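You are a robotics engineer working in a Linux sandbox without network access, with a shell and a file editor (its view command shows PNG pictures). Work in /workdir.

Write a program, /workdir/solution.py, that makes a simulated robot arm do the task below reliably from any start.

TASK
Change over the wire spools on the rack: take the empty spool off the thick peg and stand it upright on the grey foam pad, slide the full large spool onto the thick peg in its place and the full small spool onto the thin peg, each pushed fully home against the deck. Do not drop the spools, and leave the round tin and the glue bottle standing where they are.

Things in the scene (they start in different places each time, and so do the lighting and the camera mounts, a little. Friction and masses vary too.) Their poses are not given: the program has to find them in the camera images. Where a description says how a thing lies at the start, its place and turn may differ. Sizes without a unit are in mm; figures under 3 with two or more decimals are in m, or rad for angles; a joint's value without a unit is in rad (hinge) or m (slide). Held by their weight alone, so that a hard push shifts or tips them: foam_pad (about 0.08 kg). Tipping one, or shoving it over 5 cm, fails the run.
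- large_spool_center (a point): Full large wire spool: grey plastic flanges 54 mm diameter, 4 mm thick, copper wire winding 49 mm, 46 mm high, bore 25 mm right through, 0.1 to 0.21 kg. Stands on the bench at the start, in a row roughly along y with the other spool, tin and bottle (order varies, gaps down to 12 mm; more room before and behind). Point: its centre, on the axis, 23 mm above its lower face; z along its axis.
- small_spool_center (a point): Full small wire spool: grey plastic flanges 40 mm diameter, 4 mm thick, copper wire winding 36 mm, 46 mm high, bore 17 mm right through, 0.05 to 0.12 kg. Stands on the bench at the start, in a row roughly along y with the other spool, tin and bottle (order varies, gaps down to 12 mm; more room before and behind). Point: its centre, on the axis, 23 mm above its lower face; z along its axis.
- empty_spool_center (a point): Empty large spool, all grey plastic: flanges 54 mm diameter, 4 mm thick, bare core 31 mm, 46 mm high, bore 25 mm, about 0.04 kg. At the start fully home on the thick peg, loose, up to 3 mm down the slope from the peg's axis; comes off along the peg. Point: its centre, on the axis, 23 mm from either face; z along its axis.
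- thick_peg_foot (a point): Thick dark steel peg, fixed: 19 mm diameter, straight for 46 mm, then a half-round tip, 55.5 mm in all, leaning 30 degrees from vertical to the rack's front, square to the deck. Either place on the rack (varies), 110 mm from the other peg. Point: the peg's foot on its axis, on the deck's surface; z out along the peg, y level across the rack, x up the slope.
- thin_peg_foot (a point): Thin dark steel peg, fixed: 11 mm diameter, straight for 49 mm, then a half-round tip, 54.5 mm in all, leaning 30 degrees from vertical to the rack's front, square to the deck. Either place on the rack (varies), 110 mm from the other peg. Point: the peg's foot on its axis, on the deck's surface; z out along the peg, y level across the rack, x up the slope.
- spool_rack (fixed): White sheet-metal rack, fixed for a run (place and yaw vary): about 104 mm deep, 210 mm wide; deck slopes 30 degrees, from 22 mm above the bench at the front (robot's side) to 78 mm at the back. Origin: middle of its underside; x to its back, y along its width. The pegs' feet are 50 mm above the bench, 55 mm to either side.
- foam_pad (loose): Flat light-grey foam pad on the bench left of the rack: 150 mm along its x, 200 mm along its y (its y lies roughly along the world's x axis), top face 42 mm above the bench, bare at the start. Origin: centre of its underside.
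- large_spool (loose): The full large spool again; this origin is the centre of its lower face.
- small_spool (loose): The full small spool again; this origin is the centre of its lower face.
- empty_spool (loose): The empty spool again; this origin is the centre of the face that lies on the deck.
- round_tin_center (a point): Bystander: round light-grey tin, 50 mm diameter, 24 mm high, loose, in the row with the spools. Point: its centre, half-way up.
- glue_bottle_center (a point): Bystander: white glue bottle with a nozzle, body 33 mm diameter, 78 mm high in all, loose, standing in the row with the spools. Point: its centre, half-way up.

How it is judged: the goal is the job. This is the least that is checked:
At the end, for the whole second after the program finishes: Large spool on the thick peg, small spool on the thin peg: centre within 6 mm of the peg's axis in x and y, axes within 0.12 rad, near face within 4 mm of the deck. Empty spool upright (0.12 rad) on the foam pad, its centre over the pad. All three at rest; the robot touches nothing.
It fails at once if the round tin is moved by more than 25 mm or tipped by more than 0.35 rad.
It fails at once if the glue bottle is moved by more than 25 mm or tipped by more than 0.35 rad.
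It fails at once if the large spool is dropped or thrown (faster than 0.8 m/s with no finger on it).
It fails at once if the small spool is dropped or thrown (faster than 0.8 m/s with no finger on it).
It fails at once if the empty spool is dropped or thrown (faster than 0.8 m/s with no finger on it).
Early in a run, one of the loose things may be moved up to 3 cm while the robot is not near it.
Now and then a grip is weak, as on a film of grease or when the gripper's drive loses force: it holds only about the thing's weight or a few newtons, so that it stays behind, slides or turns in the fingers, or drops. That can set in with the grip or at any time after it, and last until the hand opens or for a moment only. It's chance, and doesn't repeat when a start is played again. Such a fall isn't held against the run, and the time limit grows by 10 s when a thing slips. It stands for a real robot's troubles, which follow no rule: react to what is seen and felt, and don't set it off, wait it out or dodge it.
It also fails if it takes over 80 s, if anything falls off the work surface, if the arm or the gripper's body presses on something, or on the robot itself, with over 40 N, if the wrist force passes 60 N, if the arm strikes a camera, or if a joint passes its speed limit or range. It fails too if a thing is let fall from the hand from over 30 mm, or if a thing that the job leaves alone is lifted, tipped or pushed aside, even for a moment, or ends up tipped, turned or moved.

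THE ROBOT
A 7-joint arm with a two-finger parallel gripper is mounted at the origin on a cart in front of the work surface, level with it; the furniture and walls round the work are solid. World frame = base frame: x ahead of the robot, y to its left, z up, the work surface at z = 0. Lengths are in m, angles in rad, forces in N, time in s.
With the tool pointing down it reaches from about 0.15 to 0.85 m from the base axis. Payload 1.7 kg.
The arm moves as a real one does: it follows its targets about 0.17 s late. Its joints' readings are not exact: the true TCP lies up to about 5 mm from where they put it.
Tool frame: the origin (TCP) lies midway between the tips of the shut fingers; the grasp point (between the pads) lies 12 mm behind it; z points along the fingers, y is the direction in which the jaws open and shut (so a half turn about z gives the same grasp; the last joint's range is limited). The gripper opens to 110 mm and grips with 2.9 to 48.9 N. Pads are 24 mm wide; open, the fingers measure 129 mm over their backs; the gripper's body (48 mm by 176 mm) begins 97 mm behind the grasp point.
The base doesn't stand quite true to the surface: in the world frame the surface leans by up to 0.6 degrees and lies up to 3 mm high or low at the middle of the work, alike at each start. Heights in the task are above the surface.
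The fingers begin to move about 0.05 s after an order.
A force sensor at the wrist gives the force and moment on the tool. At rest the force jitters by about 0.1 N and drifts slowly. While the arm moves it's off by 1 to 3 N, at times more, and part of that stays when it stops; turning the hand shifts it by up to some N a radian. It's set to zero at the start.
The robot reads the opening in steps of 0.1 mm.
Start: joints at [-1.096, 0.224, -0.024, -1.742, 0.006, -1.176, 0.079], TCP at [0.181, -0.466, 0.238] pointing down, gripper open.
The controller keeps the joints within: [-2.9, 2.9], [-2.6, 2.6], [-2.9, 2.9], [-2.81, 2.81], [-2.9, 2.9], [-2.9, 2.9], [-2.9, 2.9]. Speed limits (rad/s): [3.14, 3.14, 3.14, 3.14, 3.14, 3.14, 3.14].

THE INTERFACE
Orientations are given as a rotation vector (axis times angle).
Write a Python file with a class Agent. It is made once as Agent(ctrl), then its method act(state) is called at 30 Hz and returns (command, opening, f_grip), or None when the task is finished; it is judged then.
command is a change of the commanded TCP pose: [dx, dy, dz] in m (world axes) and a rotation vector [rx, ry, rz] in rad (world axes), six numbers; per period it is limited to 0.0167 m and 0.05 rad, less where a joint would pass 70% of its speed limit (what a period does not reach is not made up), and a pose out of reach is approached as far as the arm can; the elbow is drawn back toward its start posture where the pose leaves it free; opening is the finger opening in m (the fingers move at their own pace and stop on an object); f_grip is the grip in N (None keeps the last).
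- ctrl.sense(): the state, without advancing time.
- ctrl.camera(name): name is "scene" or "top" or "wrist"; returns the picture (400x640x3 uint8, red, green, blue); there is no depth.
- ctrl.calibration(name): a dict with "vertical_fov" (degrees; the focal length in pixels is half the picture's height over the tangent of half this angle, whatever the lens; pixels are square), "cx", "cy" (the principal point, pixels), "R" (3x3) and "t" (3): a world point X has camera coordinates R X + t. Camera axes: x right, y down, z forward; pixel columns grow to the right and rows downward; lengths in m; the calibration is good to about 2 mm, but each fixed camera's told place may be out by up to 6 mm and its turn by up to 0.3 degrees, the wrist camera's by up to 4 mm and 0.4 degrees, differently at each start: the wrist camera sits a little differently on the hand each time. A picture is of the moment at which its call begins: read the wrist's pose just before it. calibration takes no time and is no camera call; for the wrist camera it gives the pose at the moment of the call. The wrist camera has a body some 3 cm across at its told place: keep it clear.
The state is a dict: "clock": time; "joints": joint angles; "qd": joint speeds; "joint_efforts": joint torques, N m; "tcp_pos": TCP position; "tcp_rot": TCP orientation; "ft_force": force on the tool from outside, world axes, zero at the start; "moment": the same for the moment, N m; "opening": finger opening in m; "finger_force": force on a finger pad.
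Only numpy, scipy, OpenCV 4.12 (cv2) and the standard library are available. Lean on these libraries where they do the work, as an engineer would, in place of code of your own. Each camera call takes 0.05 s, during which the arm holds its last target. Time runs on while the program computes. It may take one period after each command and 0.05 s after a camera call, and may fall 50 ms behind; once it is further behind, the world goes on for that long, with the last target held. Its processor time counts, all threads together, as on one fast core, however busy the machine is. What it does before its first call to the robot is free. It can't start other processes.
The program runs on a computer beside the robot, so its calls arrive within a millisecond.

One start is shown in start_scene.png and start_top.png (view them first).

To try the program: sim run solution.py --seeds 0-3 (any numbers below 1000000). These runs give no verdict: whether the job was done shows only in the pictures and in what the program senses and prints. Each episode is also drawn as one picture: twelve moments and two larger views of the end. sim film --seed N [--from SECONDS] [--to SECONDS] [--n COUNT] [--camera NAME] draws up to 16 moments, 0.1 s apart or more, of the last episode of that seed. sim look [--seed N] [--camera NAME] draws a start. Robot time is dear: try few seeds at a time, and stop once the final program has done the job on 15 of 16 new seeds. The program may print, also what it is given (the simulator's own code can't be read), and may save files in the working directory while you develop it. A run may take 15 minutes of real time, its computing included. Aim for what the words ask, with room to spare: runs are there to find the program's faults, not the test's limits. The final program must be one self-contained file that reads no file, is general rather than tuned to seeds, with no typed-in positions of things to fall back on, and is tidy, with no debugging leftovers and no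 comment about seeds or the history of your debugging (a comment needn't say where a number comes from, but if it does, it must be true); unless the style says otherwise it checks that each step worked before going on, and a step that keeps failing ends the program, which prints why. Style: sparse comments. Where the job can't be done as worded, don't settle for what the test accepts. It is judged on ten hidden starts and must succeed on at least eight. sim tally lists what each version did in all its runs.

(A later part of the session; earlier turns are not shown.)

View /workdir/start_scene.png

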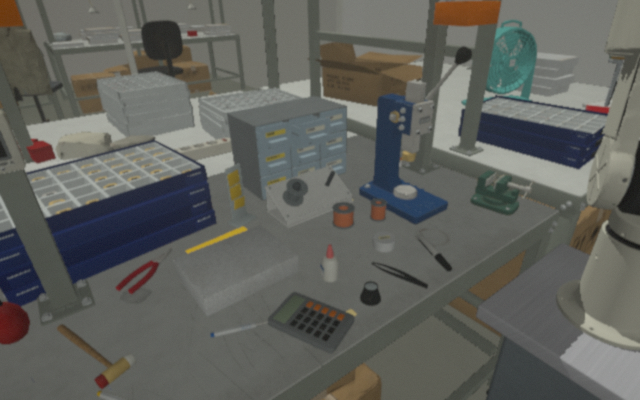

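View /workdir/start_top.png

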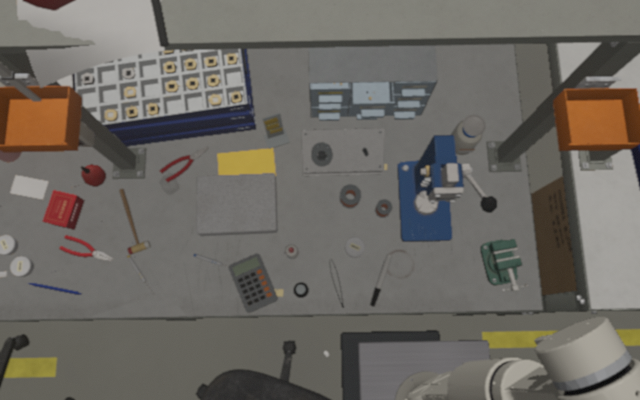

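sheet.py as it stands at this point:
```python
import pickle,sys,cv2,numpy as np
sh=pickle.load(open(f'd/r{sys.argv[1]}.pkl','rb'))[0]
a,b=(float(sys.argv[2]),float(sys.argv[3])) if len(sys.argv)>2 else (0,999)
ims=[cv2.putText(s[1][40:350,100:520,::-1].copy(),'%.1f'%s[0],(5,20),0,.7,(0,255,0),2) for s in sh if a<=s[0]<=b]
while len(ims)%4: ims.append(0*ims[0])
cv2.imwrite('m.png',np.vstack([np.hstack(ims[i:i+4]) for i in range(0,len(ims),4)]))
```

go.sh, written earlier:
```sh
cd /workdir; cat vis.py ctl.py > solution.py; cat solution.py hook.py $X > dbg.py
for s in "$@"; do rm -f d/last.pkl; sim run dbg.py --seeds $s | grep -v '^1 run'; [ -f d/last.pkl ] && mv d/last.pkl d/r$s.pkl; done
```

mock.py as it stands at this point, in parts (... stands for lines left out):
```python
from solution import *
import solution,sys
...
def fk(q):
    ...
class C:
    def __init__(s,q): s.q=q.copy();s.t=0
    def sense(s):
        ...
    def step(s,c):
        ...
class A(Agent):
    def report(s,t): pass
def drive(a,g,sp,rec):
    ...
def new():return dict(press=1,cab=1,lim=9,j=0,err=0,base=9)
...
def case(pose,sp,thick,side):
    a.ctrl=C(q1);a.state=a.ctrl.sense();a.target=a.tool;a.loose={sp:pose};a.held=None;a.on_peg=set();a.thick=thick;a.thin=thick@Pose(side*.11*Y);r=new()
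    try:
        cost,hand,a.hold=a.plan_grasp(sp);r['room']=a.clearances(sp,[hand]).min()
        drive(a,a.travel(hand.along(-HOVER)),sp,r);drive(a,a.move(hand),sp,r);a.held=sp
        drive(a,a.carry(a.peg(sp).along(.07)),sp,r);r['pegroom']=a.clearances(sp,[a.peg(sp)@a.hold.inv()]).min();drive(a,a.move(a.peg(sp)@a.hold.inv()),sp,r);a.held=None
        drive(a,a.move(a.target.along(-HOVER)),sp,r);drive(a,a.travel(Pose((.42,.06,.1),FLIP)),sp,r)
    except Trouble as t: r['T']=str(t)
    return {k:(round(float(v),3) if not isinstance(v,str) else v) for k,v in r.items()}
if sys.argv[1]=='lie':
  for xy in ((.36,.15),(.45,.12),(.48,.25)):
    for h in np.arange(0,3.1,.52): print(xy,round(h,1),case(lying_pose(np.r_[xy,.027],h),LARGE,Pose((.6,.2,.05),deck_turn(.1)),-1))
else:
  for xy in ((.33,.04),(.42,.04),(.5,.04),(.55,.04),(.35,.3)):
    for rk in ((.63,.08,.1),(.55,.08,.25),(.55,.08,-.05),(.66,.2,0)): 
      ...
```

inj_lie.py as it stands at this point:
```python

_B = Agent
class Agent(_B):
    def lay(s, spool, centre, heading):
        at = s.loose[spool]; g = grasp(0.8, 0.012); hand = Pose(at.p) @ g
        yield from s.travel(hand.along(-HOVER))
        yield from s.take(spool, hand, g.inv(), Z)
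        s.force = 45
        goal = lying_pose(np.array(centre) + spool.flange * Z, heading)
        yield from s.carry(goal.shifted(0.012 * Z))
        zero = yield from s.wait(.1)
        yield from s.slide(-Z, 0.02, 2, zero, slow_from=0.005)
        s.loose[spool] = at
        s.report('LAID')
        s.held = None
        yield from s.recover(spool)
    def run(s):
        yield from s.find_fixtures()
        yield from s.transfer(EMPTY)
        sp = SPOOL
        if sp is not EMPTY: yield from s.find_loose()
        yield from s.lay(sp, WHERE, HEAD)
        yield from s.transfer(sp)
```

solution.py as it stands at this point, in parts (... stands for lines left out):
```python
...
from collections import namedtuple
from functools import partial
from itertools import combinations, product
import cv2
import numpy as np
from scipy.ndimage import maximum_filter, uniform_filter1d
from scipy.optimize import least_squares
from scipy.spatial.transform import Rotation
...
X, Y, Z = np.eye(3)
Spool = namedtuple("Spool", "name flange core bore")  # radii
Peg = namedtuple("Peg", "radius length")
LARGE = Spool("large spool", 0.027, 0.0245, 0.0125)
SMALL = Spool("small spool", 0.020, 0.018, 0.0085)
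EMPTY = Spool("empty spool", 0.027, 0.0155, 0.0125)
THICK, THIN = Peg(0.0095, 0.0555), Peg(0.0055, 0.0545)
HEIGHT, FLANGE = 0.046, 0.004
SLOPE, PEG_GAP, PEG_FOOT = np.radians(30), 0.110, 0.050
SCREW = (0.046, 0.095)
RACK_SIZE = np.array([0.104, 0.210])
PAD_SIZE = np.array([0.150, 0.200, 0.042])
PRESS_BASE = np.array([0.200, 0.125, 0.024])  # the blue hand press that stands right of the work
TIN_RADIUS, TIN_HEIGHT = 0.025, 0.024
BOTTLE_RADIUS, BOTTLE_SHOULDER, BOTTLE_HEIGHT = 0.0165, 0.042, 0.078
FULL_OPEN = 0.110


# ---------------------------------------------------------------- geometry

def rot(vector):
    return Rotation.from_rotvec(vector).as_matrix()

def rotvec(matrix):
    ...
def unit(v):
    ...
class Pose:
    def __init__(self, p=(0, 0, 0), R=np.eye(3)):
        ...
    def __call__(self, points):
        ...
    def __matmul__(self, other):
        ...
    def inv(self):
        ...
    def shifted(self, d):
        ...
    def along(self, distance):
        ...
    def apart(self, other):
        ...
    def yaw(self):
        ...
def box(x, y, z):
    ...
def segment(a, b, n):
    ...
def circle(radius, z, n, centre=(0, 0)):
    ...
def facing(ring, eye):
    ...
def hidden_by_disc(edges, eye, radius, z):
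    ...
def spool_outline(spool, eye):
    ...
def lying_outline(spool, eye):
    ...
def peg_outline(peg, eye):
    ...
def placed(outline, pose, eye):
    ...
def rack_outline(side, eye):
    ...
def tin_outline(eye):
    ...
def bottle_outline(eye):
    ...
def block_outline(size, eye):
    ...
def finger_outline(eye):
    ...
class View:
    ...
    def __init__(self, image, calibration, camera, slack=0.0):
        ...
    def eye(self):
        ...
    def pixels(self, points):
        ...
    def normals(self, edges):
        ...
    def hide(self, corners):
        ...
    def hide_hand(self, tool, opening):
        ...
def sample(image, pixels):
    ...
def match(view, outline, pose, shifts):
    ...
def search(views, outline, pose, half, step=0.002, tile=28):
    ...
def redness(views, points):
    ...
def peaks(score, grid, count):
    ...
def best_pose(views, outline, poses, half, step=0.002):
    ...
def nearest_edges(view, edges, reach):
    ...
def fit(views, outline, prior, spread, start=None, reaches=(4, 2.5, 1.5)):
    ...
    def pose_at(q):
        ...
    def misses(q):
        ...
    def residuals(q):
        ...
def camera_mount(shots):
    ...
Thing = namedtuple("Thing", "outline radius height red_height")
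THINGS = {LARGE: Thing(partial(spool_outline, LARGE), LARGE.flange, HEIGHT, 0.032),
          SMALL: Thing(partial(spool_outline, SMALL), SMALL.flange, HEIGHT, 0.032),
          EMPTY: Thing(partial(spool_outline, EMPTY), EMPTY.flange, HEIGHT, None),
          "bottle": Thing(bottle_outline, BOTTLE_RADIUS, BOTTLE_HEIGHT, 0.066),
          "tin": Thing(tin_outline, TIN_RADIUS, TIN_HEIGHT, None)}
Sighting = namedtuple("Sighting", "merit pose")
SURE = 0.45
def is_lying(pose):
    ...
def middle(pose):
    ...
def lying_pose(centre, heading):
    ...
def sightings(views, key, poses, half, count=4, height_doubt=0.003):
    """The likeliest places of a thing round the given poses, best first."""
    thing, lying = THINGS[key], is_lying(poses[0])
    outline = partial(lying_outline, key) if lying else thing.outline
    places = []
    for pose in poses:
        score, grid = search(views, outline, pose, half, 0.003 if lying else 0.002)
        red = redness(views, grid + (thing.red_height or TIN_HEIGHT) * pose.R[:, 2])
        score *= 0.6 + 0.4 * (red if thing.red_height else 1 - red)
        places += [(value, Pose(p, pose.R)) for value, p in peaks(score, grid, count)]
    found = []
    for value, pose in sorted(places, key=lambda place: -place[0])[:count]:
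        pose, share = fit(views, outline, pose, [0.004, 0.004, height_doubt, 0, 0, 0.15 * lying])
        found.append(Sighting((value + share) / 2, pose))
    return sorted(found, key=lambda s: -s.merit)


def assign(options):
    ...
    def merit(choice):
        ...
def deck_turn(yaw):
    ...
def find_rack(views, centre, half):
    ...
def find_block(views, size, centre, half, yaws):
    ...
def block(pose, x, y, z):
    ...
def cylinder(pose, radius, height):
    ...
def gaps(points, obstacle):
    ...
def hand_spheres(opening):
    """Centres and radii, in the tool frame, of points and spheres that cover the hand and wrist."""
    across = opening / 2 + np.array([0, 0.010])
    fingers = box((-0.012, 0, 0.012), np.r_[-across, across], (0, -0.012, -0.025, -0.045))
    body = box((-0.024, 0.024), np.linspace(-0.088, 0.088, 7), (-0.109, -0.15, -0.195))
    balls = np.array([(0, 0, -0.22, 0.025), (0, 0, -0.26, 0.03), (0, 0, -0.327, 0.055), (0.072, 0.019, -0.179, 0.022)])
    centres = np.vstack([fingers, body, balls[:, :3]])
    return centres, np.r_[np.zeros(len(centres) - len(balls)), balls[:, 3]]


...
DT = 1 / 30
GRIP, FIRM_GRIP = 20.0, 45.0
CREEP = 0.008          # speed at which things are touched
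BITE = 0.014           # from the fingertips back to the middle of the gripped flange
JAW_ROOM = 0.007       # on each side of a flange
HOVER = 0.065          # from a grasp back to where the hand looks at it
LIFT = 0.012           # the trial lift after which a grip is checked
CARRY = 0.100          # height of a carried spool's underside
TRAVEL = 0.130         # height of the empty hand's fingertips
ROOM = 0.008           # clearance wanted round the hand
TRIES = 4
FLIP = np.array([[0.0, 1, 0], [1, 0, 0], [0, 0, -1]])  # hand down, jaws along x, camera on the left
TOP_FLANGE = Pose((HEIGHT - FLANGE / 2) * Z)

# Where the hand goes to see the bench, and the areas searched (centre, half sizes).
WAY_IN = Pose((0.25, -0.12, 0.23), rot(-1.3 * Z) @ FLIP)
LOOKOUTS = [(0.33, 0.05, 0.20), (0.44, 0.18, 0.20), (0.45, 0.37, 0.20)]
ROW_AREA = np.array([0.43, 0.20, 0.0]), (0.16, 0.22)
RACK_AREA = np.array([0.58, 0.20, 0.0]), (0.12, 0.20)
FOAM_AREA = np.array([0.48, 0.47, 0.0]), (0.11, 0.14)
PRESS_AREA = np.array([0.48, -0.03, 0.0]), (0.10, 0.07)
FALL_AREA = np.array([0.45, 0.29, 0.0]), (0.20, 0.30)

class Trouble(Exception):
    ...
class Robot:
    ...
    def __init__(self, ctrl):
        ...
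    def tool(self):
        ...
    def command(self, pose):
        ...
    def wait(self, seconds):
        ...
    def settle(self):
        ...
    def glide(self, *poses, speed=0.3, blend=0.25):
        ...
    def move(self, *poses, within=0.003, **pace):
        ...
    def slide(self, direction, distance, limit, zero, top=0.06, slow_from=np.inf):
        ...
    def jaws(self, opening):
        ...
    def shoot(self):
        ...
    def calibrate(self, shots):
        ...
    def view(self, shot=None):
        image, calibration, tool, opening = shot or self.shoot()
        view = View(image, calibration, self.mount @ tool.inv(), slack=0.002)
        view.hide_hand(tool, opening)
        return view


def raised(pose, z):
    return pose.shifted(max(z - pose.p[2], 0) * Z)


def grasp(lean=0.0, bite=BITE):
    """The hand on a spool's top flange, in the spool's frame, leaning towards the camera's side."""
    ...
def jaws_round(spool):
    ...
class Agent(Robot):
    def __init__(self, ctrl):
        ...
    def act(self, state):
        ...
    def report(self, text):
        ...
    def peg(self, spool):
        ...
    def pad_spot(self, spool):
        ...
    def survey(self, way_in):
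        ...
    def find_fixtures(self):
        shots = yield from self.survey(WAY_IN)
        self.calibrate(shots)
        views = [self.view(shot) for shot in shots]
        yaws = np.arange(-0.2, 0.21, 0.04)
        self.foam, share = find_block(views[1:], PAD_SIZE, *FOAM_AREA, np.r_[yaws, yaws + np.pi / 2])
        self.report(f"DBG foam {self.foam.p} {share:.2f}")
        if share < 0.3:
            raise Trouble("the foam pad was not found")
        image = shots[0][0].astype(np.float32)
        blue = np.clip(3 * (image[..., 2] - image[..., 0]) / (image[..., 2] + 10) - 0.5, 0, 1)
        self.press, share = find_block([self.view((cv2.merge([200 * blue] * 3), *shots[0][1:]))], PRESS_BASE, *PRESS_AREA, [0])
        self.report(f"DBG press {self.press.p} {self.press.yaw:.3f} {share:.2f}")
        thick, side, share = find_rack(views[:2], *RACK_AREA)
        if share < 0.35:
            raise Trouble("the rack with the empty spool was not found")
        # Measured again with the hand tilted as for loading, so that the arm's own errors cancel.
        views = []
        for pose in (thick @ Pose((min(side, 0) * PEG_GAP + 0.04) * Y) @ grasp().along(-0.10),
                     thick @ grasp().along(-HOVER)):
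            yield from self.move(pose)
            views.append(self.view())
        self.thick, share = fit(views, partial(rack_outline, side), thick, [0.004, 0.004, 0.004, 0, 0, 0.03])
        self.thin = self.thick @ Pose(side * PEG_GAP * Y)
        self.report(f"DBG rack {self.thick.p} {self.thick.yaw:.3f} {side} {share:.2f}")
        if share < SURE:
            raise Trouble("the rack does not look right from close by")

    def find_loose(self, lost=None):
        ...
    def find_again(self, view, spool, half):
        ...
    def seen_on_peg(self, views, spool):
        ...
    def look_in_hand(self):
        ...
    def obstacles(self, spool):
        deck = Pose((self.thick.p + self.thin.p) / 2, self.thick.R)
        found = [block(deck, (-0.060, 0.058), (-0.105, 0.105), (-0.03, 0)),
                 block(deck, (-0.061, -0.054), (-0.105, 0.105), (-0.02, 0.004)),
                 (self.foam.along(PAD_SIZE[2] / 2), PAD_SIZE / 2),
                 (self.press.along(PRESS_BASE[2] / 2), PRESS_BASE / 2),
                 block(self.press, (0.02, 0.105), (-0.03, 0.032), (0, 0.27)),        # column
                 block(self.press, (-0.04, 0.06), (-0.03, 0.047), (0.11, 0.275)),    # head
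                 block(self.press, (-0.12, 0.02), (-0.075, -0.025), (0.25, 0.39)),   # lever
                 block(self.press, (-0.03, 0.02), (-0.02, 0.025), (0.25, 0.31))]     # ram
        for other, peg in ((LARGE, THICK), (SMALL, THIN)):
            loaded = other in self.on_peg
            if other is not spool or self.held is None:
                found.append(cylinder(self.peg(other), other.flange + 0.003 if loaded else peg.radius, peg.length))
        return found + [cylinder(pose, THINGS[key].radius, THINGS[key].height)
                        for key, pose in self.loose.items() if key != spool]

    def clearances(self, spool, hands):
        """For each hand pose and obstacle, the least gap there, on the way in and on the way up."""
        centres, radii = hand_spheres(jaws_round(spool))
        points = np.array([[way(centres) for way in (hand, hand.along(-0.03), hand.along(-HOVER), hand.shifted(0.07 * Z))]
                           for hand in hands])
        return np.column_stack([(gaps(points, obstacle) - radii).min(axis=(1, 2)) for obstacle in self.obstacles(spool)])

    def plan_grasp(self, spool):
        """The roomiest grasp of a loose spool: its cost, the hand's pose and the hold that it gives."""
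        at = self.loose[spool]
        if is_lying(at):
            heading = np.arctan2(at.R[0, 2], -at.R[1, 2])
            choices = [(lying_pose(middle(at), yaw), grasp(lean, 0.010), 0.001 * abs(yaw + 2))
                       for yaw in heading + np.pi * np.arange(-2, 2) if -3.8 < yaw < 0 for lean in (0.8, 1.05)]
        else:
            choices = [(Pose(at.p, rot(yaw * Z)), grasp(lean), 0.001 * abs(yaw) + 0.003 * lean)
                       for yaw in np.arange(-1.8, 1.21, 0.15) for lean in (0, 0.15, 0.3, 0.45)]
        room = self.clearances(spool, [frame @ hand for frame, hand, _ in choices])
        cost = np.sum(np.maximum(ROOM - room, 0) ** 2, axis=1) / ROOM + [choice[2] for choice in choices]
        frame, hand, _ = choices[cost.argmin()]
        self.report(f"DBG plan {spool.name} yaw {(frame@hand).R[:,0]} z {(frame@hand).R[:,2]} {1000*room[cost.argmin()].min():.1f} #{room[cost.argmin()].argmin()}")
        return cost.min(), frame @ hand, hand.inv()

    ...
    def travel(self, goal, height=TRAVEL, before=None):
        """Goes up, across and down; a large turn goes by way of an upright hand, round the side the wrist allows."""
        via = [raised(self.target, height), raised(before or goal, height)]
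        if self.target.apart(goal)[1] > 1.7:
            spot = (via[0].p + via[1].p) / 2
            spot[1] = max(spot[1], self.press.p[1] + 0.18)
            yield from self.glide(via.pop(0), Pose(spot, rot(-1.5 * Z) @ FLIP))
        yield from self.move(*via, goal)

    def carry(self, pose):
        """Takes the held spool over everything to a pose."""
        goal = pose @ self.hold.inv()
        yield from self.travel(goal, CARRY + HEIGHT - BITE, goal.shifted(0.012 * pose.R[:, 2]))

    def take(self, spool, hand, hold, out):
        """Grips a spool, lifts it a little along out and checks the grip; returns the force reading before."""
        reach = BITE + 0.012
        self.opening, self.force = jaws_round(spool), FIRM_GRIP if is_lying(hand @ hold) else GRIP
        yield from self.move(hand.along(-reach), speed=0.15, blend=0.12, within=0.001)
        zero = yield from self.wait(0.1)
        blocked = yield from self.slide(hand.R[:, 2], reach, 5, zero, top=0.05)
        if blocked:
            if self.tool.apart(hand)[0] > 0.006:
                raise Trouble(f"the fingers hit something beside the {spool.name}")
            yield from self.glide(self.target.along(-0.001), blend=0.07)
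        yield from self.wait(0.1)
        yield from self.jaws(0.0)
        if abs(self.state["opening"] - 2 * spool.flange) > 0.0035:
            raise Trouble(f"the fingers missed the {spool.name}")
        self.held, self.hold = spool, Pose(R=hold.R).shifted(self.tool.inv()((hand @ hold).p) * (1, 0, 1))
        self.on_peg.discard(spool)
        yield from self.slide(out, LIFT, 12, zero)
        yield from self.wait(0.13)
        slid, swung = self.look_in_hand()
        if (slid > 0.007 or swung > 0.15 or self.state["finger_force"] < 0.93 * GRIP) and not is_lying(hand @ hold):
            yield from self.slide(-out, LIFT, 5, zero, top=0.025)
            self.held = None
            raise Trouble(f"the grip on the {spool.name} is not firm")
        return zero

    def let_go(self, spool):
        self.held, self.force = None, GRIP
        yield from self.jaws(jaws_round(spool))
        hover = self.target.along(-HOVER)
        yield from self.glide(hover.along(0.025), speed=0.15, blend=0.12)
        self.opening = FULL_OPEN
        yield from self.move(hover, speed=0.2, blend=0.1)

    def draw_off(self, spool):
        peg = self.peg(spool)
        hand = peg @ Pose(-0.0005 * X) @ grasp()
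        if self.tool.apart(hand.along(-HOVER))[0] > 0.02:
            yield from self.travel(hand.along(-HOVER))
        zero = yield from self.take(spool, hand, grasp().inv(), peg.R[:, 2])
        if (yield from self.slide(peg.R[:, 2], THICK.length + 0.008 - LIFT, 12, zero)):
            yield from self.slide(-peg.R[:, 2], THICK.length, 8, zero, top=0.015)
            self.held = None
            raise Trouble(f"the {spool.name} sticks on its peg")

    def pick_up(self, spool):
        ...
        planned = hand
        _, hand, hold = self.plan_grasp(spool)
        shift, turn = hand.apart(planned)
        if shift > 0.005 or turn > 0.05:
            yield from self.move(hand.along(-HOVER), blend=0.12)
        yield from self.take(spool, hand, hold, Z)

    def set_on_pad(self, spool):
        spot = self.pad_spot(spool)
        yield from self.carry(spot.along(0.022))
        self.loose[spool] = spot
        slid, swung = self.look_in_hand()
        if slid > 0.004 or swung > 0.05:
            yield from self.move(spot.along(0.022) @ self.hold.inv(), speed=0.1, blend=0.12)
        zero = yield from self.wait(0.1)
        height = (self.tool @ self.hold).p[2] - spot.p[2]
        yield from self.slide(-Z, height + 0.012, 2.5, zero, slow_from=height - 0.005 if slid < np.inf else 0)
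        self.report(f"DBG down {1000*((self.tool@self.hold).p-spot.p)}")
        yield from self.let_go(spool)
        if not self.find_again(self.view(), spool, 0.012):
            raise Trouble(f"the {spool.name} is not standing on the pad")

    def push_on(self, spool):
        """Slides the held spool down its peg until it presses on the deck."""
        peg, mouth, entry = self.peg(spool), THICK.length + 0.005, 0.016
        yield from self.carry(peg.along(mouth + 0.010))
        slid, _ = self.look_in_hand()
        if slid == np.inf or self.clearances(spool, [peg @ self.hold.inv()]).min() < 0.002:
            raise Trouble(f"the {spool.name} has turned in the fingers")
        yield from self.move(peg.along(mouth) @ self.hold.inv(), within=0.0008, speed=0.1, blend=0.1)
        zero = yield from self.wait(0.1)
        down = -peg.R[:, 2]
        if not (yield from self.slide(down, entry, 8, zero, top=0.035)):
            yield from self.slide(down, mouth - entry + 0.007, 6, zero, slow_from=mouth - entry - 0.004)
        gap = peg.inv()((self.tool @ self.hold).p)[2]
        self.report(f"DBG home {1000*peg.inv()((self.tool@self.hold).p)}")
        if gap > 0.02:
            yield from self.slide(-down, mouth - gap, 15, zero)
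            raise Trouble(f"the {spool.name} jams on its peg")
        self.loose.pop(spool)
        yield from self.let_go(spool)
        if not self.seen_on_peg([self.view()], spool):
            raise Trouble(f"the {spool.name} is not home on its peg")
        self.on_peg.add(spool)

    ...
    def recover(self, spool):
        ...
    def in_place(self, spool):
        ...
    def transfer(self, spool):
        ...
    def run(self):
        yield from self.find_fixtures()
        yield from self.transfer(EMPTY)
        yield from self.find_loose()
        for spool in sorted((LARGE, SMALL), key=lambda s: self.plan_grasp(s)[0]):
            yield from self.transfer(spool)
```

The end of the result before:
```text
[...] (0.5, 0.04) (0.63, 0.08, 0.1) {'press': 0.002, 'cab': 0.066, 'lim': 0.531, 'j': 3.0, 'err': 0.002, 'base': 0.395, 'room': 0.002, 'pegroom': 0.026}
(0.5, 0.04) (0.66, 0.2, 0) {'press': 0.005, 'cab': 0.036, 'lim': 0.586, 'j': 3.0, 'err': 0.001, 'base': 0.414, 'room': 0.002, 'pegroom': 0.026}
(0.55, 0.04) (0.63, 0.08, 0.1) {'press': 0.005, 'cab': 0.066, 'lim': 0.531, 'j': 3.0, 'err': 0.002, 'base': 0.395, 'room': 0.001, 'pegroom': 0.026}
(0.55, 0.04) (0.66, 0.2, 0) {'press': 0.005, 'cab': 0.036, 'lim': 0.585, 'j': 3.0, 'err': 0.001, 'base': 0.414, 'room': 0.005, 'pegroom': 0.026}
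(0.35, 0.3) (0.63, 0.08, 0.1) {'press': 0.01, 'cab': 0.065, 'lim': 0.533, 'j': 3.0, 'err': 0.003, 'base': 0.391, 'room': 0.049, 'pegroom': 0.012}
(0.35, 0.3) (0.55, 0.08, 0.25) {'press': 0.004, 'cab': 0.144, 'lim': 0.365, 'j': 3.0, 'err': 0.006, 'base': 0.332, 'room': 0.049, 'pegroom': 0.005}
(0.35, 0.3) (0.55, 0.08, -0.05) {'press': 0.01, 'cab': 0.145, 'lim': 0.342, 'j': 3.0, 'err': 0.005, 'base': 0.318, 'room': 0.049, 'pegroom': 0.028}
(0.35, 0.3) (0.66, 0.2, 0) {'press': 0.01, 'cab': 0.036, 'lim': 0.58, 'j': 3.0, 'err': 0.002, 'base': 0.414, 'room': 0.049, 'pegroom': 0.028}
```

```bash
cd /workdir; python3 - <<'E'
s=open('ctl.py').read()
s=s.replace("0.001 * abs(yaw + 2))","0.001 * abs(yaw + 1.2))").replace("if -3.8 < yaw < 0 for","if -3.5 < yaw < 1.5 for")
s=s.replace('''        room = self.clearances(spool, [frame @ hand for frame, hand, _ in choices])
        cost = np.sum(np.maximum(ROOM - room, 0) ** 2, axis=1) / ROOM + [choice[2] for choice in choices]
''','''        hands = [frame @ hand for frame, hand, _ in choices]
        room = self.clearances(spool, hands)
        cramped = np.array([np.hypot(*hand.along(-WRIST - HOVER).p[:2]) < 0.26 for hand in hands])
        cost = np.sum(np.maximum(ROOM - room, 0) ** 2, axis=1) / ROOM + 0.02 * cramped + [c[2] for c in choices]
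''')
s=s.replace('''        if self.target.apart(goal)[1] > 1.7:''','''        yaws = [(np.arctan2(hand.R[1, 1], hand.R[0, 1]) + 4) % (2 * np.pi) - 4 for hand in via]
        if np.ptp(yaws) > 2:''').replace("rot(-1.5 * Z) @ FLIP))","rot(np.mean(yaws) * Z) @ FLIP))")
s=s.replace("Pose((0.25, -0.12, 0.23), rot(-1.3 * Z) @ FLIP)","Pose((0.23, -0.04, 0.22), rot(-1.1 * Z) @ FLIP)").replace("(0.33, 0.05, 0.20)","(0.32, 0.06, 0.20)")
s=s.replace("(self.press.along(PRESS_BASE[2] / 2), PRESS_BASE / 2),","(self.press.along(PRESS_BASE[2] / 2 - 0.004), PRESS_BASE / 2),")
s=s.replace("self.press, share = find_block(","self.press, share = find_block(")
open('ctl.py','w').write(s)
s=open('vis.py').read()
s=s.replace("(0, 0, -0.327, 0.055)","(0, 0, -WRIST, 0.06)").replace("FULL_OPEN = 0.110","FULL_OPEN = 0.110\nWRIST = 0.327  # from the fingertips to the wrist's pivot")
open('vis.py','w').write(s)
E
cat vis.py ctl.py > solution.py; python3 mock.py lie & python3 mock.py st > st.txt; wait; cat st.txt
```

```text
{'press': np.float64(0.019377884138980315), 'cab': np.float64(0.22034906834201345), 'lim': np.float64(0.4696841897217965), 'j': 3, 'err': np.float64(0.0005331626372341853), 'base': np.float64(0.23946614951663284)} [-0.19  0.13  0.77 -1.98 -0.1  -1.07 -0.95]
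(0.36, 0.15) 0.0 {'press': 0.011, 'cab': 0.096, 'lim': 0.0, 'j': 6.0, 'err': 0.004, 'base': 0.413, 'room': 0.094, 'pegroom': 0.026}
(0.36, 0.15) 0.5 {'press': 0.079, 'cab': 0.22, 'lim': 0.0, 'j': 6.0, 'err': 0.003, 'base': 0.361, 'room': 0.085, 'T': 'the hand cannot reach its goal'}
(0.36, 0.15) 1.0 {'press': 0.01, 'cab': 0.097, 'lim': 0.179, 'j': 3.0, 'err': 0.005, 'base': 0.279, 'room': 0.095, 'pegroom': 0.026}
(0.36, 0.15) 1.6 {'press': 0.069, 'cab': 0.22, 'lim': 0.0, 'j': 3.0, 'err': 0.077, 'base': 0.194, 'room': 0.076, 'T': 'the hand cannot reach its goal'}
(0.36, 0.15) 2.1 {'press': 0.049, 'cab': 0.22, 'lim': 0.0, 'j': 6.0, 'err': 0.033, 'base': 0.137, 'room': 0.067, 'T': 'the hand cannot reach its goal'}
(0.36, 0.15) 2.6 {'press': 0.007, 'cab': 0.22, 'lim': 0.0, 'j': 6.0, 'err': 0.005, 'base': 0.272, 'room': 0.038, 'T': 'the hand cannot reach its goal'}
(0.45, 0.12) 0.0 {'press': 0.011, 'cab': 0.096, 'lim': 0.153, 'j': 6.0, 'err': 0.004, 'base': 0.413, 'room': 0.034, 'pegroom': 0.026}
(0.45, 0.12) 0.5 {'press': 0.011, 'cab': 0.096, 'lim': 0.078, 'j': 6.0, 'err': 0.005, 'base': 0.394, 'room': 0.062, 'pegroom': 0.026}
(0.45, 0.12) 1.0 {'press': 0.011, 'cab': 0.096, 'lim': 0.0, 'j': 6.0, 'err': 0.009, 'base': 0.285, 'room': 0.044, 'pegroom': 0.026}
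(0.45, 0.12) 1.6 {'press': 0.01, 'cab': 0.093, 'lim': 0.097, 'j': 3.0, 'err': 0.009, 'base': 0.256, 'room': 0.035, 'pegroom': 0.027}
(0.45, 0.12) 2.1 {'press': -0.001, 'cab': 0.092, 'lim': 0.215, 'j': 3.0, 'err': 0.034, 'base': 0.289, 'room': 0.003, 'pegroom': 0.027}
(0.45, 0.12) 2.6 {'press': -0.064, 'cab': 0.096, 'lim': 0.256, 'j': 6.0, 'err': 0.031, 'base': 0.361, 'room': -0.024, 'pegroom': 0.026}
(0.48, 0.25) 0.0 {'press': 0.011, 'cab': 0.096, 'lim': 0.232, 'j': 6.0, 'err': 0.004, 'base': 0.413, 'room': 0.021, 'pegroom': 0.026}
(0.48, 0.25) 0.5 {'press': 0.011, 'cab': 0.096, 'lim': 0.249, 'j': 6.0, 'err': 0.004, 'base': 0.413, 'room': 0.025, 'pegroom': 0.026}
(0.48, 0.25) 1.0 {'press': 0.011, 'cab': 0.096, 'lim': 0.141, 'j': 6.0, 'err': 0.006, 'base': 0.392, 'room': 0.032, 'pegroom': 0.026}
(0.48, 0.25) 1.6 {'press': 0.01, 'cab': 0.097, 'lim': 0.176, 'j': 3.0, 'err': 0.021, 'base': 0.288, 'room': 0.055, 'pegroom': 0.026}
(0.48, 0.25) 2.1 {'press': 0.009, 'cab': 0.092, 'lim': 0.338, 'j': 3.0, 'err': 0.023, 'base': 0.309, 'room': 0.047, 'pegroom': 0.027}
(0.48, 0.25) 2.6 {'press': 0.01, 'cab': 0.091, 'lim': 0.434, 'j': 3.0, 'err': 0.002, 'base': 0.384, 'room': 0.028, 'pegroom': 0.027}
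{'press': np.float64(0.019377884138980315), 'cab': np.float64(0.22034906834201345), 'lim': np.float64(0.4696841897217965), 'j': 3, 'err': np.float64(0.0005331626372341853), 'base': np.float64(0.23946614951663284)} [-0.19  0.13  0.77 -1.98 -0.1  -1.07 -0.95]
(0.33, 0.04) (0.63, 0.08, 0.1) {'press': -0.001, 'cab': 0.064, 'lim': 0.311, 'j': 3.0, 'err': 0.003, 'base': 0.318, 'room': 0.021, 'pegroom': 0.012}
(0.33, 0.04) (0.55, 0.08, 0.25) {'press': 0.003, 'cab': 0.144, 'lim': 0.311, 'j': 3.0, 'err': 0.005, 'base': 0.318, 'room': 0.021, 'pegroom': 0.005}
(0.33, 0.04) (0.55, 0.08, -0.05) {'press': 0.004, 'cab': 0.148, 'lim': 0.311, 'j': 3.0, 'err': 0.005, 'base': 0.318, 'room': 0.021, 'pegroom': 0.028}
(0.33, 0.04) (0.66, 0.2, 0) {'press': 0.011, 'cab': 0.036, 'lim': 0.311, 'j': 3.0, 'err': 0.002, 'base': 0.318, 'room': 0.021, 'pegroom': 0.028}
(0.42, 0.04) (0.63, 0.08, 0.1) {'press': -0.004, 'cab': 0.065, 'lim': 0.482, 'j': 3.0, 'err': 0.002, 'base': 0.395, 'room': 0.009, 'pegroom': 0.012}
(0.42, 0.04) (0.55, 0.08, 0.25) {'press': 0.004, 'cab': 0.144, 'lim': 0.365, 'j': 3.0, 'err': 0.006, 'base': 0.332, 'room': 0.009, 'pegroom': 0.005}
(0.42, 0.04) (0.55, 0.08, -0.05) {'press': 0.009, 'cab': 0.146, 'lim': 0.339, 'j': 3.0, 'err': 0.005, 'base': 0.317, 'room': 0.009, 'pegroom': 0.028}
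(0.42, 0.04) (0.66, 0.2, 0) {'press': 0.009, 'cab': 0.038, 'lim': 0.482, 'j': 3.0, 'err': 0.003, 'base': 0.4, 'room': 0.009, 'pegroom': 0.028}
(0.5, 0.04) (0.63, 0.08, 0.1) {'press': 0.002, 'cab': 0.066, 'lim': 0.531, 'j': 3.0, 'err': 0.002, 'base': 0.395, 'room': 0.002, 'pegroom': 0.026}
(0.5, 0.04) (0.66, 0.2, 0) {'press': 0.005, 'cab': 0.036, 'lim': 0.586, 'j': 3.0, 'err': 0.001, 'base': 0.414, 'room': 0.002, 'pegroom': 0.026}
(0.55, 0.04) (0.63, 0.08, 0.1) {'press': 0.005, 'cab': 0.066, 'lim': 0.531, 'j': 3.0, 'err': 0.002, 'base': 0.395, 'room': 0.001, 'pegroom': 0.026}
(0.55, 0.04) (0.66, 0.2, 0) {'press': 0.007, 'cab': 0.035, 'lim': 0.585, 'j': 3.0, 'err': 0.001, 'base': 0.413, 'room': 0.007, 'pegroom': 0.025}
(0.35, 0.3) (0.63, 0.08, 0.1) {'press': 0.01, 'cab': 0.065, 'lim': 0.533, 'j': 3.0, 'err': 0.003, 'base': 0.391, 'room': 0.049, 'pegroom': 0.012}
(0.35, 0.3) (0.55, 0.08, 0.25) {'press': 0.004, 'cab': 0.144, 'lim': 0.365, 'j': 3.0, 'err': 0.006, 'base': 0.332, 'room': 0.049, 'pegroom': 0.005}
(0.35, 0.3) (0.55, 0.08, -0.05) {'press': 0.01, 'cab': 0.145, 'lim': 0.342, 'j': 3.0, 'err': 0.005, 'base': 0.318, 'room': 0.049, 'pegroom': 0.028}
(0.35, 0.3) (0.66, 0.2, 0) {'press': 0.01, 'cab': 0.036, 'lim': 0.58, 'j': 3.0, 'err': 0.002, 'base': 0.414, 'room': 0.049, 'pegroom': 0.028}
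```

```bash
cd /workdir; python3 - <<'E'
s=open('ctl.py').read()
a=s.index("    def plan_grasp");b=s.index("    def carry")
s=s[:a]+'''    def roomiest(self, spool, frames, grasps, bias):
        """Of the grasps in the given spool frames, the one with room there and at the spool's peg."""
        hands = [frame @ hand for frame, hand in product(frames, grasps)]
        room = self.clearances(spool, hands)
        if spool is not EMPTY:
            at_peg = self.clearances(spool, [self.peg(spool) @ hand for hand in grasps])
            room = np.hstack([room, np.tile(at_peg, (len(frames), 1))])
        cramped = np.array([np.hypot(*hand.along(-WRIST - HOVER).p[:2]) < 0.26 for hand in hands])
        cost = np.sum(np.maximum(ROOM - room, 0) ** 2, axis=1) / ROOM + 0.02 * cramped + np.ravel(bias)
        best = cost.argmin()
        self.report(f"DBG plan {spool.name} x {hands[best].R[:,0]} z {hands[best].R[:,2]} {1000*room[best].min():.1f} #{room[best].argmin()}")
        return Plan(hands[best], grasps[best % len(grasps)].inv(), cost[best], room[best].min())

    def plan(self, spool):
        if spool in self.on_peg:
            return self.roomiest(spool, [self.peg(spool) @ Pose(-0.0005 * X)], [grasp(a) for a in LEANS], 0.003 * LEANS)
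        at = self.loose[spool]
        if is_lying(at):
            yaws = np.arctan2(at.R[0, 2], -at.R[1, 2]) + np.pi * np.arange(-2, 2)
            yaws = yaws[(-3.8 < yaws) & (yaws < 1.5)]
            return self.roomiest(spool, [lying_pose(middle(at), yaw) for yaw in yaws],
                                 [grasp(0.8, 0.010), grasp(1.05, 0.010)], np.repeat(0.001 * np.abs(yaws + 1.2), 2))
        yaws = np.arange(-1.8, 1.21, 0.15)
        return self.roomiest(spool, [Pose(at.p, rot(yaw * Z)) for yaw in yaws], [grasp(a) for a in LEANS],
                             np.add.outer(0.001 * np.abs(yaws), 0.003 * LEANS))

    # ---- handling

    def travel(self, goal, height=TRAVEL, before=None):
        """Goes up, across in a bow away from the press, and down."""
        start, end = raised(self.target, height), raised(before or goal, height)
        halfway = Pose((start.p + end.p) / 2, rot(rotvec(end.R @ start.R.T) / 2) @ start.R)
        halfway.p[1] = max(halfway.p[1], self.press.p[1] + 0.14)
        yaws = [(np.arctan2(hand.R[1, 1], hand.R[0, 1]) + 4) % (2 * np.pi) - 4 for hand in (start, end)]
        if np.ptp(yaws) > 2:
            # The short way round could run into the last joint's limit.
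            yield from self.glide(start, Pose(halfway.p + 0.04 * Y, rot(np.mean(yaws) * Z) @ FLIP))
            yield from self.move(end, goal)
        else:
            yield from self.move(start, halfway, end, goal)

'''+s[b:]
a=s.index("    def draw_off");b=s.index("    def set_on_pad")
s=s[:a]+'''    def hover_over(self, spool):
        plan = self.plan(spool)
        if plan.room < -0.004:
            raise Trouble(f"there is no room to grip the {spool.name}")
        hover = plan.hand.along(-HOVER)
        shift, turn = self.target.apart(hover)
        if shift > 0.05 or turn > 0.35:
            yield from self.travel(hover)
        elif shift > 0.005 or turn > 0.05:
            yield from self.move(hover, blend=0.12)
        return plan

    def draw_off(self, spool):
        out = self.peg(spool).R[:, 2]
        plan = yield from self.hover_over(spool)
        zero = yield from self.take(spool, plan, out)
        if (yield from self.slide(out, THICK.length + 0.008 - LIFT, 12, zero)):
            yield from self.slide(-out, THICK.length, 8, zero, top=0.015)
            self.held = None
            raise Trouble(f"the {spool.name} sticks on its peg")

    def pick_up(self, spool):
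        yield from self.hover_over(spool)
        if not self.find_again(self.view(), spool, 0.035):
            raise Trouble(f"the {spool.name} is not where it was")
        plan = yield from self.hover_over(spool)
        yield from self.take(spool, plan, Z)

'''+s[b:]
s=s.replace("def take(self, spool, hand, hold, out):","def take(self, spool, plan, out):").replace("        reach = BITE + 0.012\n","        hand, hold, reach = plan.hand, plan.hold, BITE + 0.012\n        lying = is_lying(hand @ hold)\n").replace("if is_lying(hand @ hold) else","if lying else").replace("and not is_lying(hand @ hold):","and not lying:")
s=s.replace("self.plan_grasp(s)[0]","self.plan(s).cost")
s=s.replace('''            if other is not spool or self.held is None:
                found.append(cylinder(self.peg(other), other.flange + 0.003 if loaded else peg.radius, peg.length))''','''            found.append(cylinder(self.peg(other), other.flange + 0.003 if loaded else peg.radius, peg.length))''')
s=s.replace("TRIES = 4\n","LEANS = np.array([0, 0.15, 0.3, 0.45])  # of the hand, away from the press\nTRIES = 4\n")
s=s.replace("def raised(pose, z)",'Plan = namedtuple("Plan", "hand hold cost room")\n\n\ndef raised(pose, z)')
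s=s.replace('''        views = []
        for pose in (thick @ Pose((min(side, 0) * PEG_GAP + 0.04) * Y) @ grasp().along(-0.10),
                     thick @ grasp().along(-HOVER)):
''','''        self.thick, self.thin = thick, thick @ Pose(side * PEG_GAP * Y)
        views = []
        for pose in (thick @ Pose((side * PEG_GAP / 2 - 0.005) * Y) @ grasp().along(-0.10),
                     self.plan(EMPTY).hand.along(-HOVER)):
''')
s=s.replace("self.hold.inv()]).min() < 0.002","self.hold.inv()]).min() < -0.004")
open('ctl.py','w').write(s)
s=open('mock.py').read()
s=s.replace("cost,hand,a.hold=a.plan_grasp(sp)","hand,a.hold,_,_=a.plan(sp)").replace("(.55,.08,.25)","(.55,.07,.25)").replace("drive(a,a.travel(Pose((.42,.06,.1),FLIP)),sp,r)","drive(a,a.travel(Pose((.42,.07,.1),FLIP)),sp,r)")
open('mock.py','w').write(s)
s=open('inj_lie.py').read()
s=s.replace("s.take(spool, hand, g.inv(), Z)","s.take(spool, Plan(hand, g.inv(),0,0), Z)")
open('inj_lie.py','w').write(s)
E
cat vis.py ctl.py > solution.py; python3 mock.py lie | cut -c1-150 & python3 mock.py st > st.txt; wait; cat st.txt
echo 'SPOOL,WHERE,HEAD=LARGE,(.43,.15,0),-2.7' > cfg.py; X="inj_lie.py cfg.py" bash go.sh 20 | tail -32; python3 sheet.py 20 26 90
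```

View /workdir/m.png

```text
{'press': np.float64(0.019377884138980315), 'cab': np.float64(0.22034906834201345), 'lim': np.float64(0.4696841897217965), 'j': 3, 'err': np.float64(0
(0.36, 0.15) 0.0 {'press': 0.02, 'cab': 0.096, 'lim': 0.0, 'j': 6.0, 'err': 0.004, 'base': 0.415, 'room': 0.094, 'pegroom': 0.025}
(0.36, 0.15) 0.5 {'press': 0.106, 'cab': 0.22, 'lim': 0.0, 'j': 6.0, 'err': 0.002, 'base': 0.375, 'room': 0.085, 'T': 'the hand cannot reach its goal'
(0.36, 0.15) 1.0 {'press': 0.02, 'cab': 0.097, 'lim': 0.154, 'j': 3.0, 'err': 0.006, 'base': 0.279, 'room': 0.095, 'pegroom': 0.025}
(0.36, 0.15) 1.6 {'press': 0.069, 'cab': 0.22, 'lim': 0.0, 'j': 3.0, 'err': 0.077, 'base': 0.194, 'room': 0.076, 'T': 'the hand cannot reach its goal'
(0.36, 0.15) 2.1 {'press': 0.049, 'cab': 0.22, 'lim': 0.0, 'j': 6.0, 'err': 0.033, 'base': 0.137, 'room': 0.067, 'T': 'the hand cannot reach its goal'
(0.36, 0.15) 2.6 {'press': 0.021, 'cab': 0.095, 'lim': 0.0, 'j': 6.0, 'err': 0.003, 'base': 0.415, 'room': 0.065, 'pegroom': 0.025}
(0.45, 0.12) 0.0 {'press': 0.02, 'cab': 0.096, 'lim': 0.159, 'j': 6.0, 'err': 0.004, 'base': 0.415, 'room': 0.034, 'pegroom': 0.025}
(0.45, 0.12) 0.5 {'press': 0.02, 'cab': 0.096, 'lim': 0.074, 'j': 6.0, 'err': 0.004, 'base': 0.406, 'room': 0.062, 'pegroom': 0.025}
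(0.45, 0.12) 1.0 {'press': 0.02, 'cab': 0.096, 'lim': 0.0, 'j': 6.0, 'err': 0.008, 'base': 0.289, 'room': 0.044, 'pegroom': 0.025}
(0.45, 0.12) 1.6 {'press': 0.02, 'cab': 0.093, 'lim': 0.097, 'j': 3.0, 'err': 0.009, 'base': 0.256, 'room': 0.035, 'pegroom': 0.025}
(0.45, 0.12) 2.1 {'press': -0.001, 'cab': 0.092, 'lim': 0.215, 'j': 3.0, 'err': 0.034, 'base': 0.289, 'room': 0.003, 'pegroom': 0.025}
(0.45, 0.12) 2.6 {'press': 0.019, 'cab': 0.092, 'lim': 0.103, 'j': 6.0, 'err': 0.004, 'base': 0.415, 'room': 0.03, 'pegroom': 0.025}
(0.48, 0.25) 0.0 {'press': 0.02, 'cab': 0.096, 'lim': 0.238, 'j': 6.0, 'err': 0.004, 'base': 0.415, 'room': 0.021, 'pegroom': 0.025}
(0.48, 0.25) 0.5 {'press': 0.02, 'cab': 0.096, 'lim': 0.254, 'j': 6.0, 'err': 0.004, 'base': 0.415, 'room': 0.025, 'pegroom': 0.025}
(0.48, 0.25) 1.0 {'press': 0.02, 'cab': 0.096, 'lim': 0.141, 'j': 6.0, 'err': 0.003, 'base': 0.403, 'room': 0.032, 'pegroom': 0.025}
(0.48, 0.25) 1.6 {'press': 0.02, 'cab': 0.097, 'lim': 0.176, 'j': 3.0, 'err': 0.021, 'base': 0.288, 'room': 0.055, 'pegroom': 0.025}
(0.48, 0.25) 2.1 {'press': 0.019, 'cab': 0.092, 'lim': 0.338, 'j': 3.0, 'err': 0.023, 'base': 0.309, 'room': 0.047, 'pegroom': 0.025}
(0.48, 0.25) 2.6 {'press': 0.02, 'cab': 0.091, 'lim': 0.434, 'j': 3.0, 'err': 0.002, 'base': 0.384, 'room': 0.028, 'pegroom': 0.025}
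{'press': np.float64(0.019377884138980315), 'cab': np.float64(0.22034906834201345), 'lim': np.float64(0.4696841897217965), 'j': 3, 'err': np.float64(0.0005331626372341853), 'base': np.float64(0.23946614951663284)} [-0.19  0.13  0.77 -1.98 -0.1  -1.07 -0.95]
(0.33, 0.04) (0.63, 0.08, 0.1) {'press': 0.012, 'cab': 0.064, 'lim': 0.311, 'j': 3.0, 'err': 0.003, 'base': 0.318, 'room': 0.021, 'pegroom': 0.012}
(0.33, 0.04) (0.55, 0.07, 0.25) {'press': 0.009, 'cab': 0.144, 'lim': 0.304, 'j': 3.0, 'err': 0.004, 'base': 0.307, 'room': 0.022, 'pegroom': 0.011}
(0.33, 0.04) (0.55, 0.08, -0.05) {'press': 0.019, 'cab': 0.145, 'lim': 0.311, 'j': 3.0, 'err': 0.003, 'base': 0.318, 'room': 0.021, 'pegroom': 0.024}
(0.33, 0.04) (0.66, 0.2, 0) {'press': 0.013, 'cab': 0.036, 'lim': 0.311, 'j': 3.0, 'err': 0.002, 'base': 0.318, 'room': 0.021, 'pegroom': 0.024}
(0.42, 0.04) (0.63, 0.08, 0.1) {'press': 0.009, 'cab': 0.064, 'lim': 0.482, 'j': 3.0, 'err': 0.003, 'base': 0.395, 'room': 0.009, 'pegroom': 0.012}
(0.42, 0.04) (0.55, 0.07, 0.25) {'press': 0.009, 'cab': 0.144, 'lim': 0.308, 'j': 3.0, 'err': 0.004, 'base': 0.307, 'room': 0.007, 'pegroom': 0.011}
(0.42, 0.04) (0.55, 0.08, -0.05) {'press': 0.009, 'cab': 0.146, 'lim': 0.339, 'j': 3.0, 'err': 0.003, 'base': 0.317, 'room': 0.009, 'pegroom': 0.024}
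(0.42, 0.04) (0.66, 0.2, 0) {'press': 0.009, 'cab': 0.038, 'lim': 0.482, 'j': 3.0, 'err': 0.003, 'base': 0.4, 'room': 0.009, 'pegroom': 0.024}
(0.5, 0.04) (0.63, 0.08, 0.1) {'press': 0.005, 'cab': 0.066, 'lim': 0.531, 'j': 3.0, 'err': 0.002, 'base': 0.395, 'room': 0.002, 'pegroom': 0.025}
(0.5, 0.04) (0.66, 0.2, 0) {'press': 0.005, 'cab': 0.036, 'lim': 0.588, 'j': 3.0, 'err': 0.001, 'base': 0.415, 'room': 0.002, 'pegroom': 0.025}
(0.55, 0.04) (0.63, 0.08, 0.1) {'press': 0.005, 'cab': 0.066, 'lim': 0.531, 'j': 3.0, 'err': 0.002, 'base': 0.395, 'room': 0.001, 'pegroom': 0.025}
(0.55, 0.04) (0.66, 0.2, 0) {'press': 0.007, 'cab': 0.035, 'lim': 0.587, 'j': 3.0, 'err': 0.001, 'base': 0.415, 'room': 0.007, 'pegroom': 0.025}
(0.35, 0.3) (0.63, 0.08, 0.1) {'press': 0.012, 'cab': 0.065, 'lim': 0.533, 'j': 3.0, 'err': 0.003, 'base': 0.391, 'room': 0.049, 'pegroom': 0.012}
(0.35, 0.3) (0.55, 0.07, 0.25) {'press': 0.008, 'cab': 0.145, 'lim': 0.298, 'j': 3.0, 'err': 0.004, 'base': 0.307, 'room': 0.049, 'pegroom': 0.011}
(0.35, 0.3) (0.55, 0.08, -0.05) {'press': 0.019, 'cab': 0.145, 'lim': 0.342, 'j': 3.0, 'err': 0.004, 'base': 0.318, 'room': 0.049, 'pegroom': 0.024}
(0.35, 0.3) (0.66, 0.2, 0) {'press': 0.02, 'cab': 0.036, 'lim': 0.58, 'j': 3.0, 'err': 0.002, 'base': 0.416, 'room': 0.049, 'pegroom': 0.024}
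      7.1 s  DBG foam [ 0.489  0.466 -0.002] 0.73
      7.1 s  DBG press [ 0.492 -0.019  0.003] 0.015 0.43
      7.1 s  DBG plan empty spool x [-0.168  0.986  0.   ] z [ 0.493  0.084 -0.866] 24.0 #8
     11.8 s  DBG rack [0.612 0.194 0.047] 0.169 -1 0.74
     11.8 s  DBG plan empty spool x [-0.168  0.986  0.   ] z [ 0.493  0.084 -0.866] 24.0 #8
     15.1 s  DBG in hand [-0.431 -0.347  1.557] [0.    0.008 0.   ] 0.87 opening 0.0524 20.0
     18.8 s  DBG in hand [ 0.036 -0.124  0.331] [0.    0.005 0.   ] 0.87 opening 0.0524 20.0
     20.3 s  DBG down [ 0.084 -0.298 -2.184]
     21.7 s  DBG again empty spool [ 0.518  0.67  -0.069] 0.67
     21.7 s  The empty spool is in place.
     25.0 s  DBG large spool [ 0.413  0.164 -0.001] False [0.57, 0.24, 0.2, 0.19]
     25.0 s  DBG small spool [0.462 0.254 0.001] False [0.53, 0.26, 0.22, 0.21]
     25.0 s  DBG bottle [0.447 0.339 0.003] False [0.47, 0.3, 0.28, 0.22]
     25.0 s  DBG tin [0.384 0.289 0.001] False [0.56, 0.36, 0.3, 0.26]
     30.8 s  DBG in hand [-0.826 -0.279 -1.82 ] [ 0.    -0.003  0.   ] 0.87 opening 0.0542 20.0
     37.2 s  LAID
     39.6 s  DBG on peg [-0.005  1.954 -0.027] 0.06
     39.6 s  DBG again large spool [ 16.782 -17.473   0.026] 0.28
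     45.6 s  DBG on peg [-0.9    0.993 -4.927] 0.10
     45.6 s  DBG large spool [0.417 0.169 0.025] True [0.29, 0.21, 0.19, 0.62, 0.53, 0.38, 0.55, 0.15, 0.14, 0.3, 0.28, 0.22]
     45.6 s  DBG small spool [0.462 0.254 0.001] False [0.53, 0.29, 0.26, 0.23]
     45.6 s  DBG bottle [0.447 0.34  0.003] False [0.45, 0.29, 0.24, 0.2]
     45.6 s  DBG tin [0.383 0.289 0.001] False [0.57, 0.3, 0.26, 0.22]
     45.6 s  DBG plan large spool x [ 0.306 -0.649  0.697] z [ 0.297 -0.63  -0.717] 18.1 #11
     52.1 s  DBG again large spool [ 2.664  0.647 -0.154] 0.72
     52.1 s  DBG plan large spool x [ 0.313 -0.645  0.697] z [ 0.304 -0.627 -0.717] 16.3 #11
     54.8 s  DBG in hand [ 0.477 -0.311 -0.545] [0.    0.008 0.   ] 0.75 opening 0.0539 45.0
     59.7 s  DBG in hand [ 0.243 -0.03  -0.509] [0.    0.003 0.   ] 0.88 opening 0.0539 45.0
     62.9 s  DBG home [ 0.649 -0.892  1.166]
     64.3 s  DBG on peg [ 0.746 -1.49   0.754] 0.82
     64.3 s  The large spool is in place.
seed 20 drawn, picture: /workdir/pics/film_25_20.png
```

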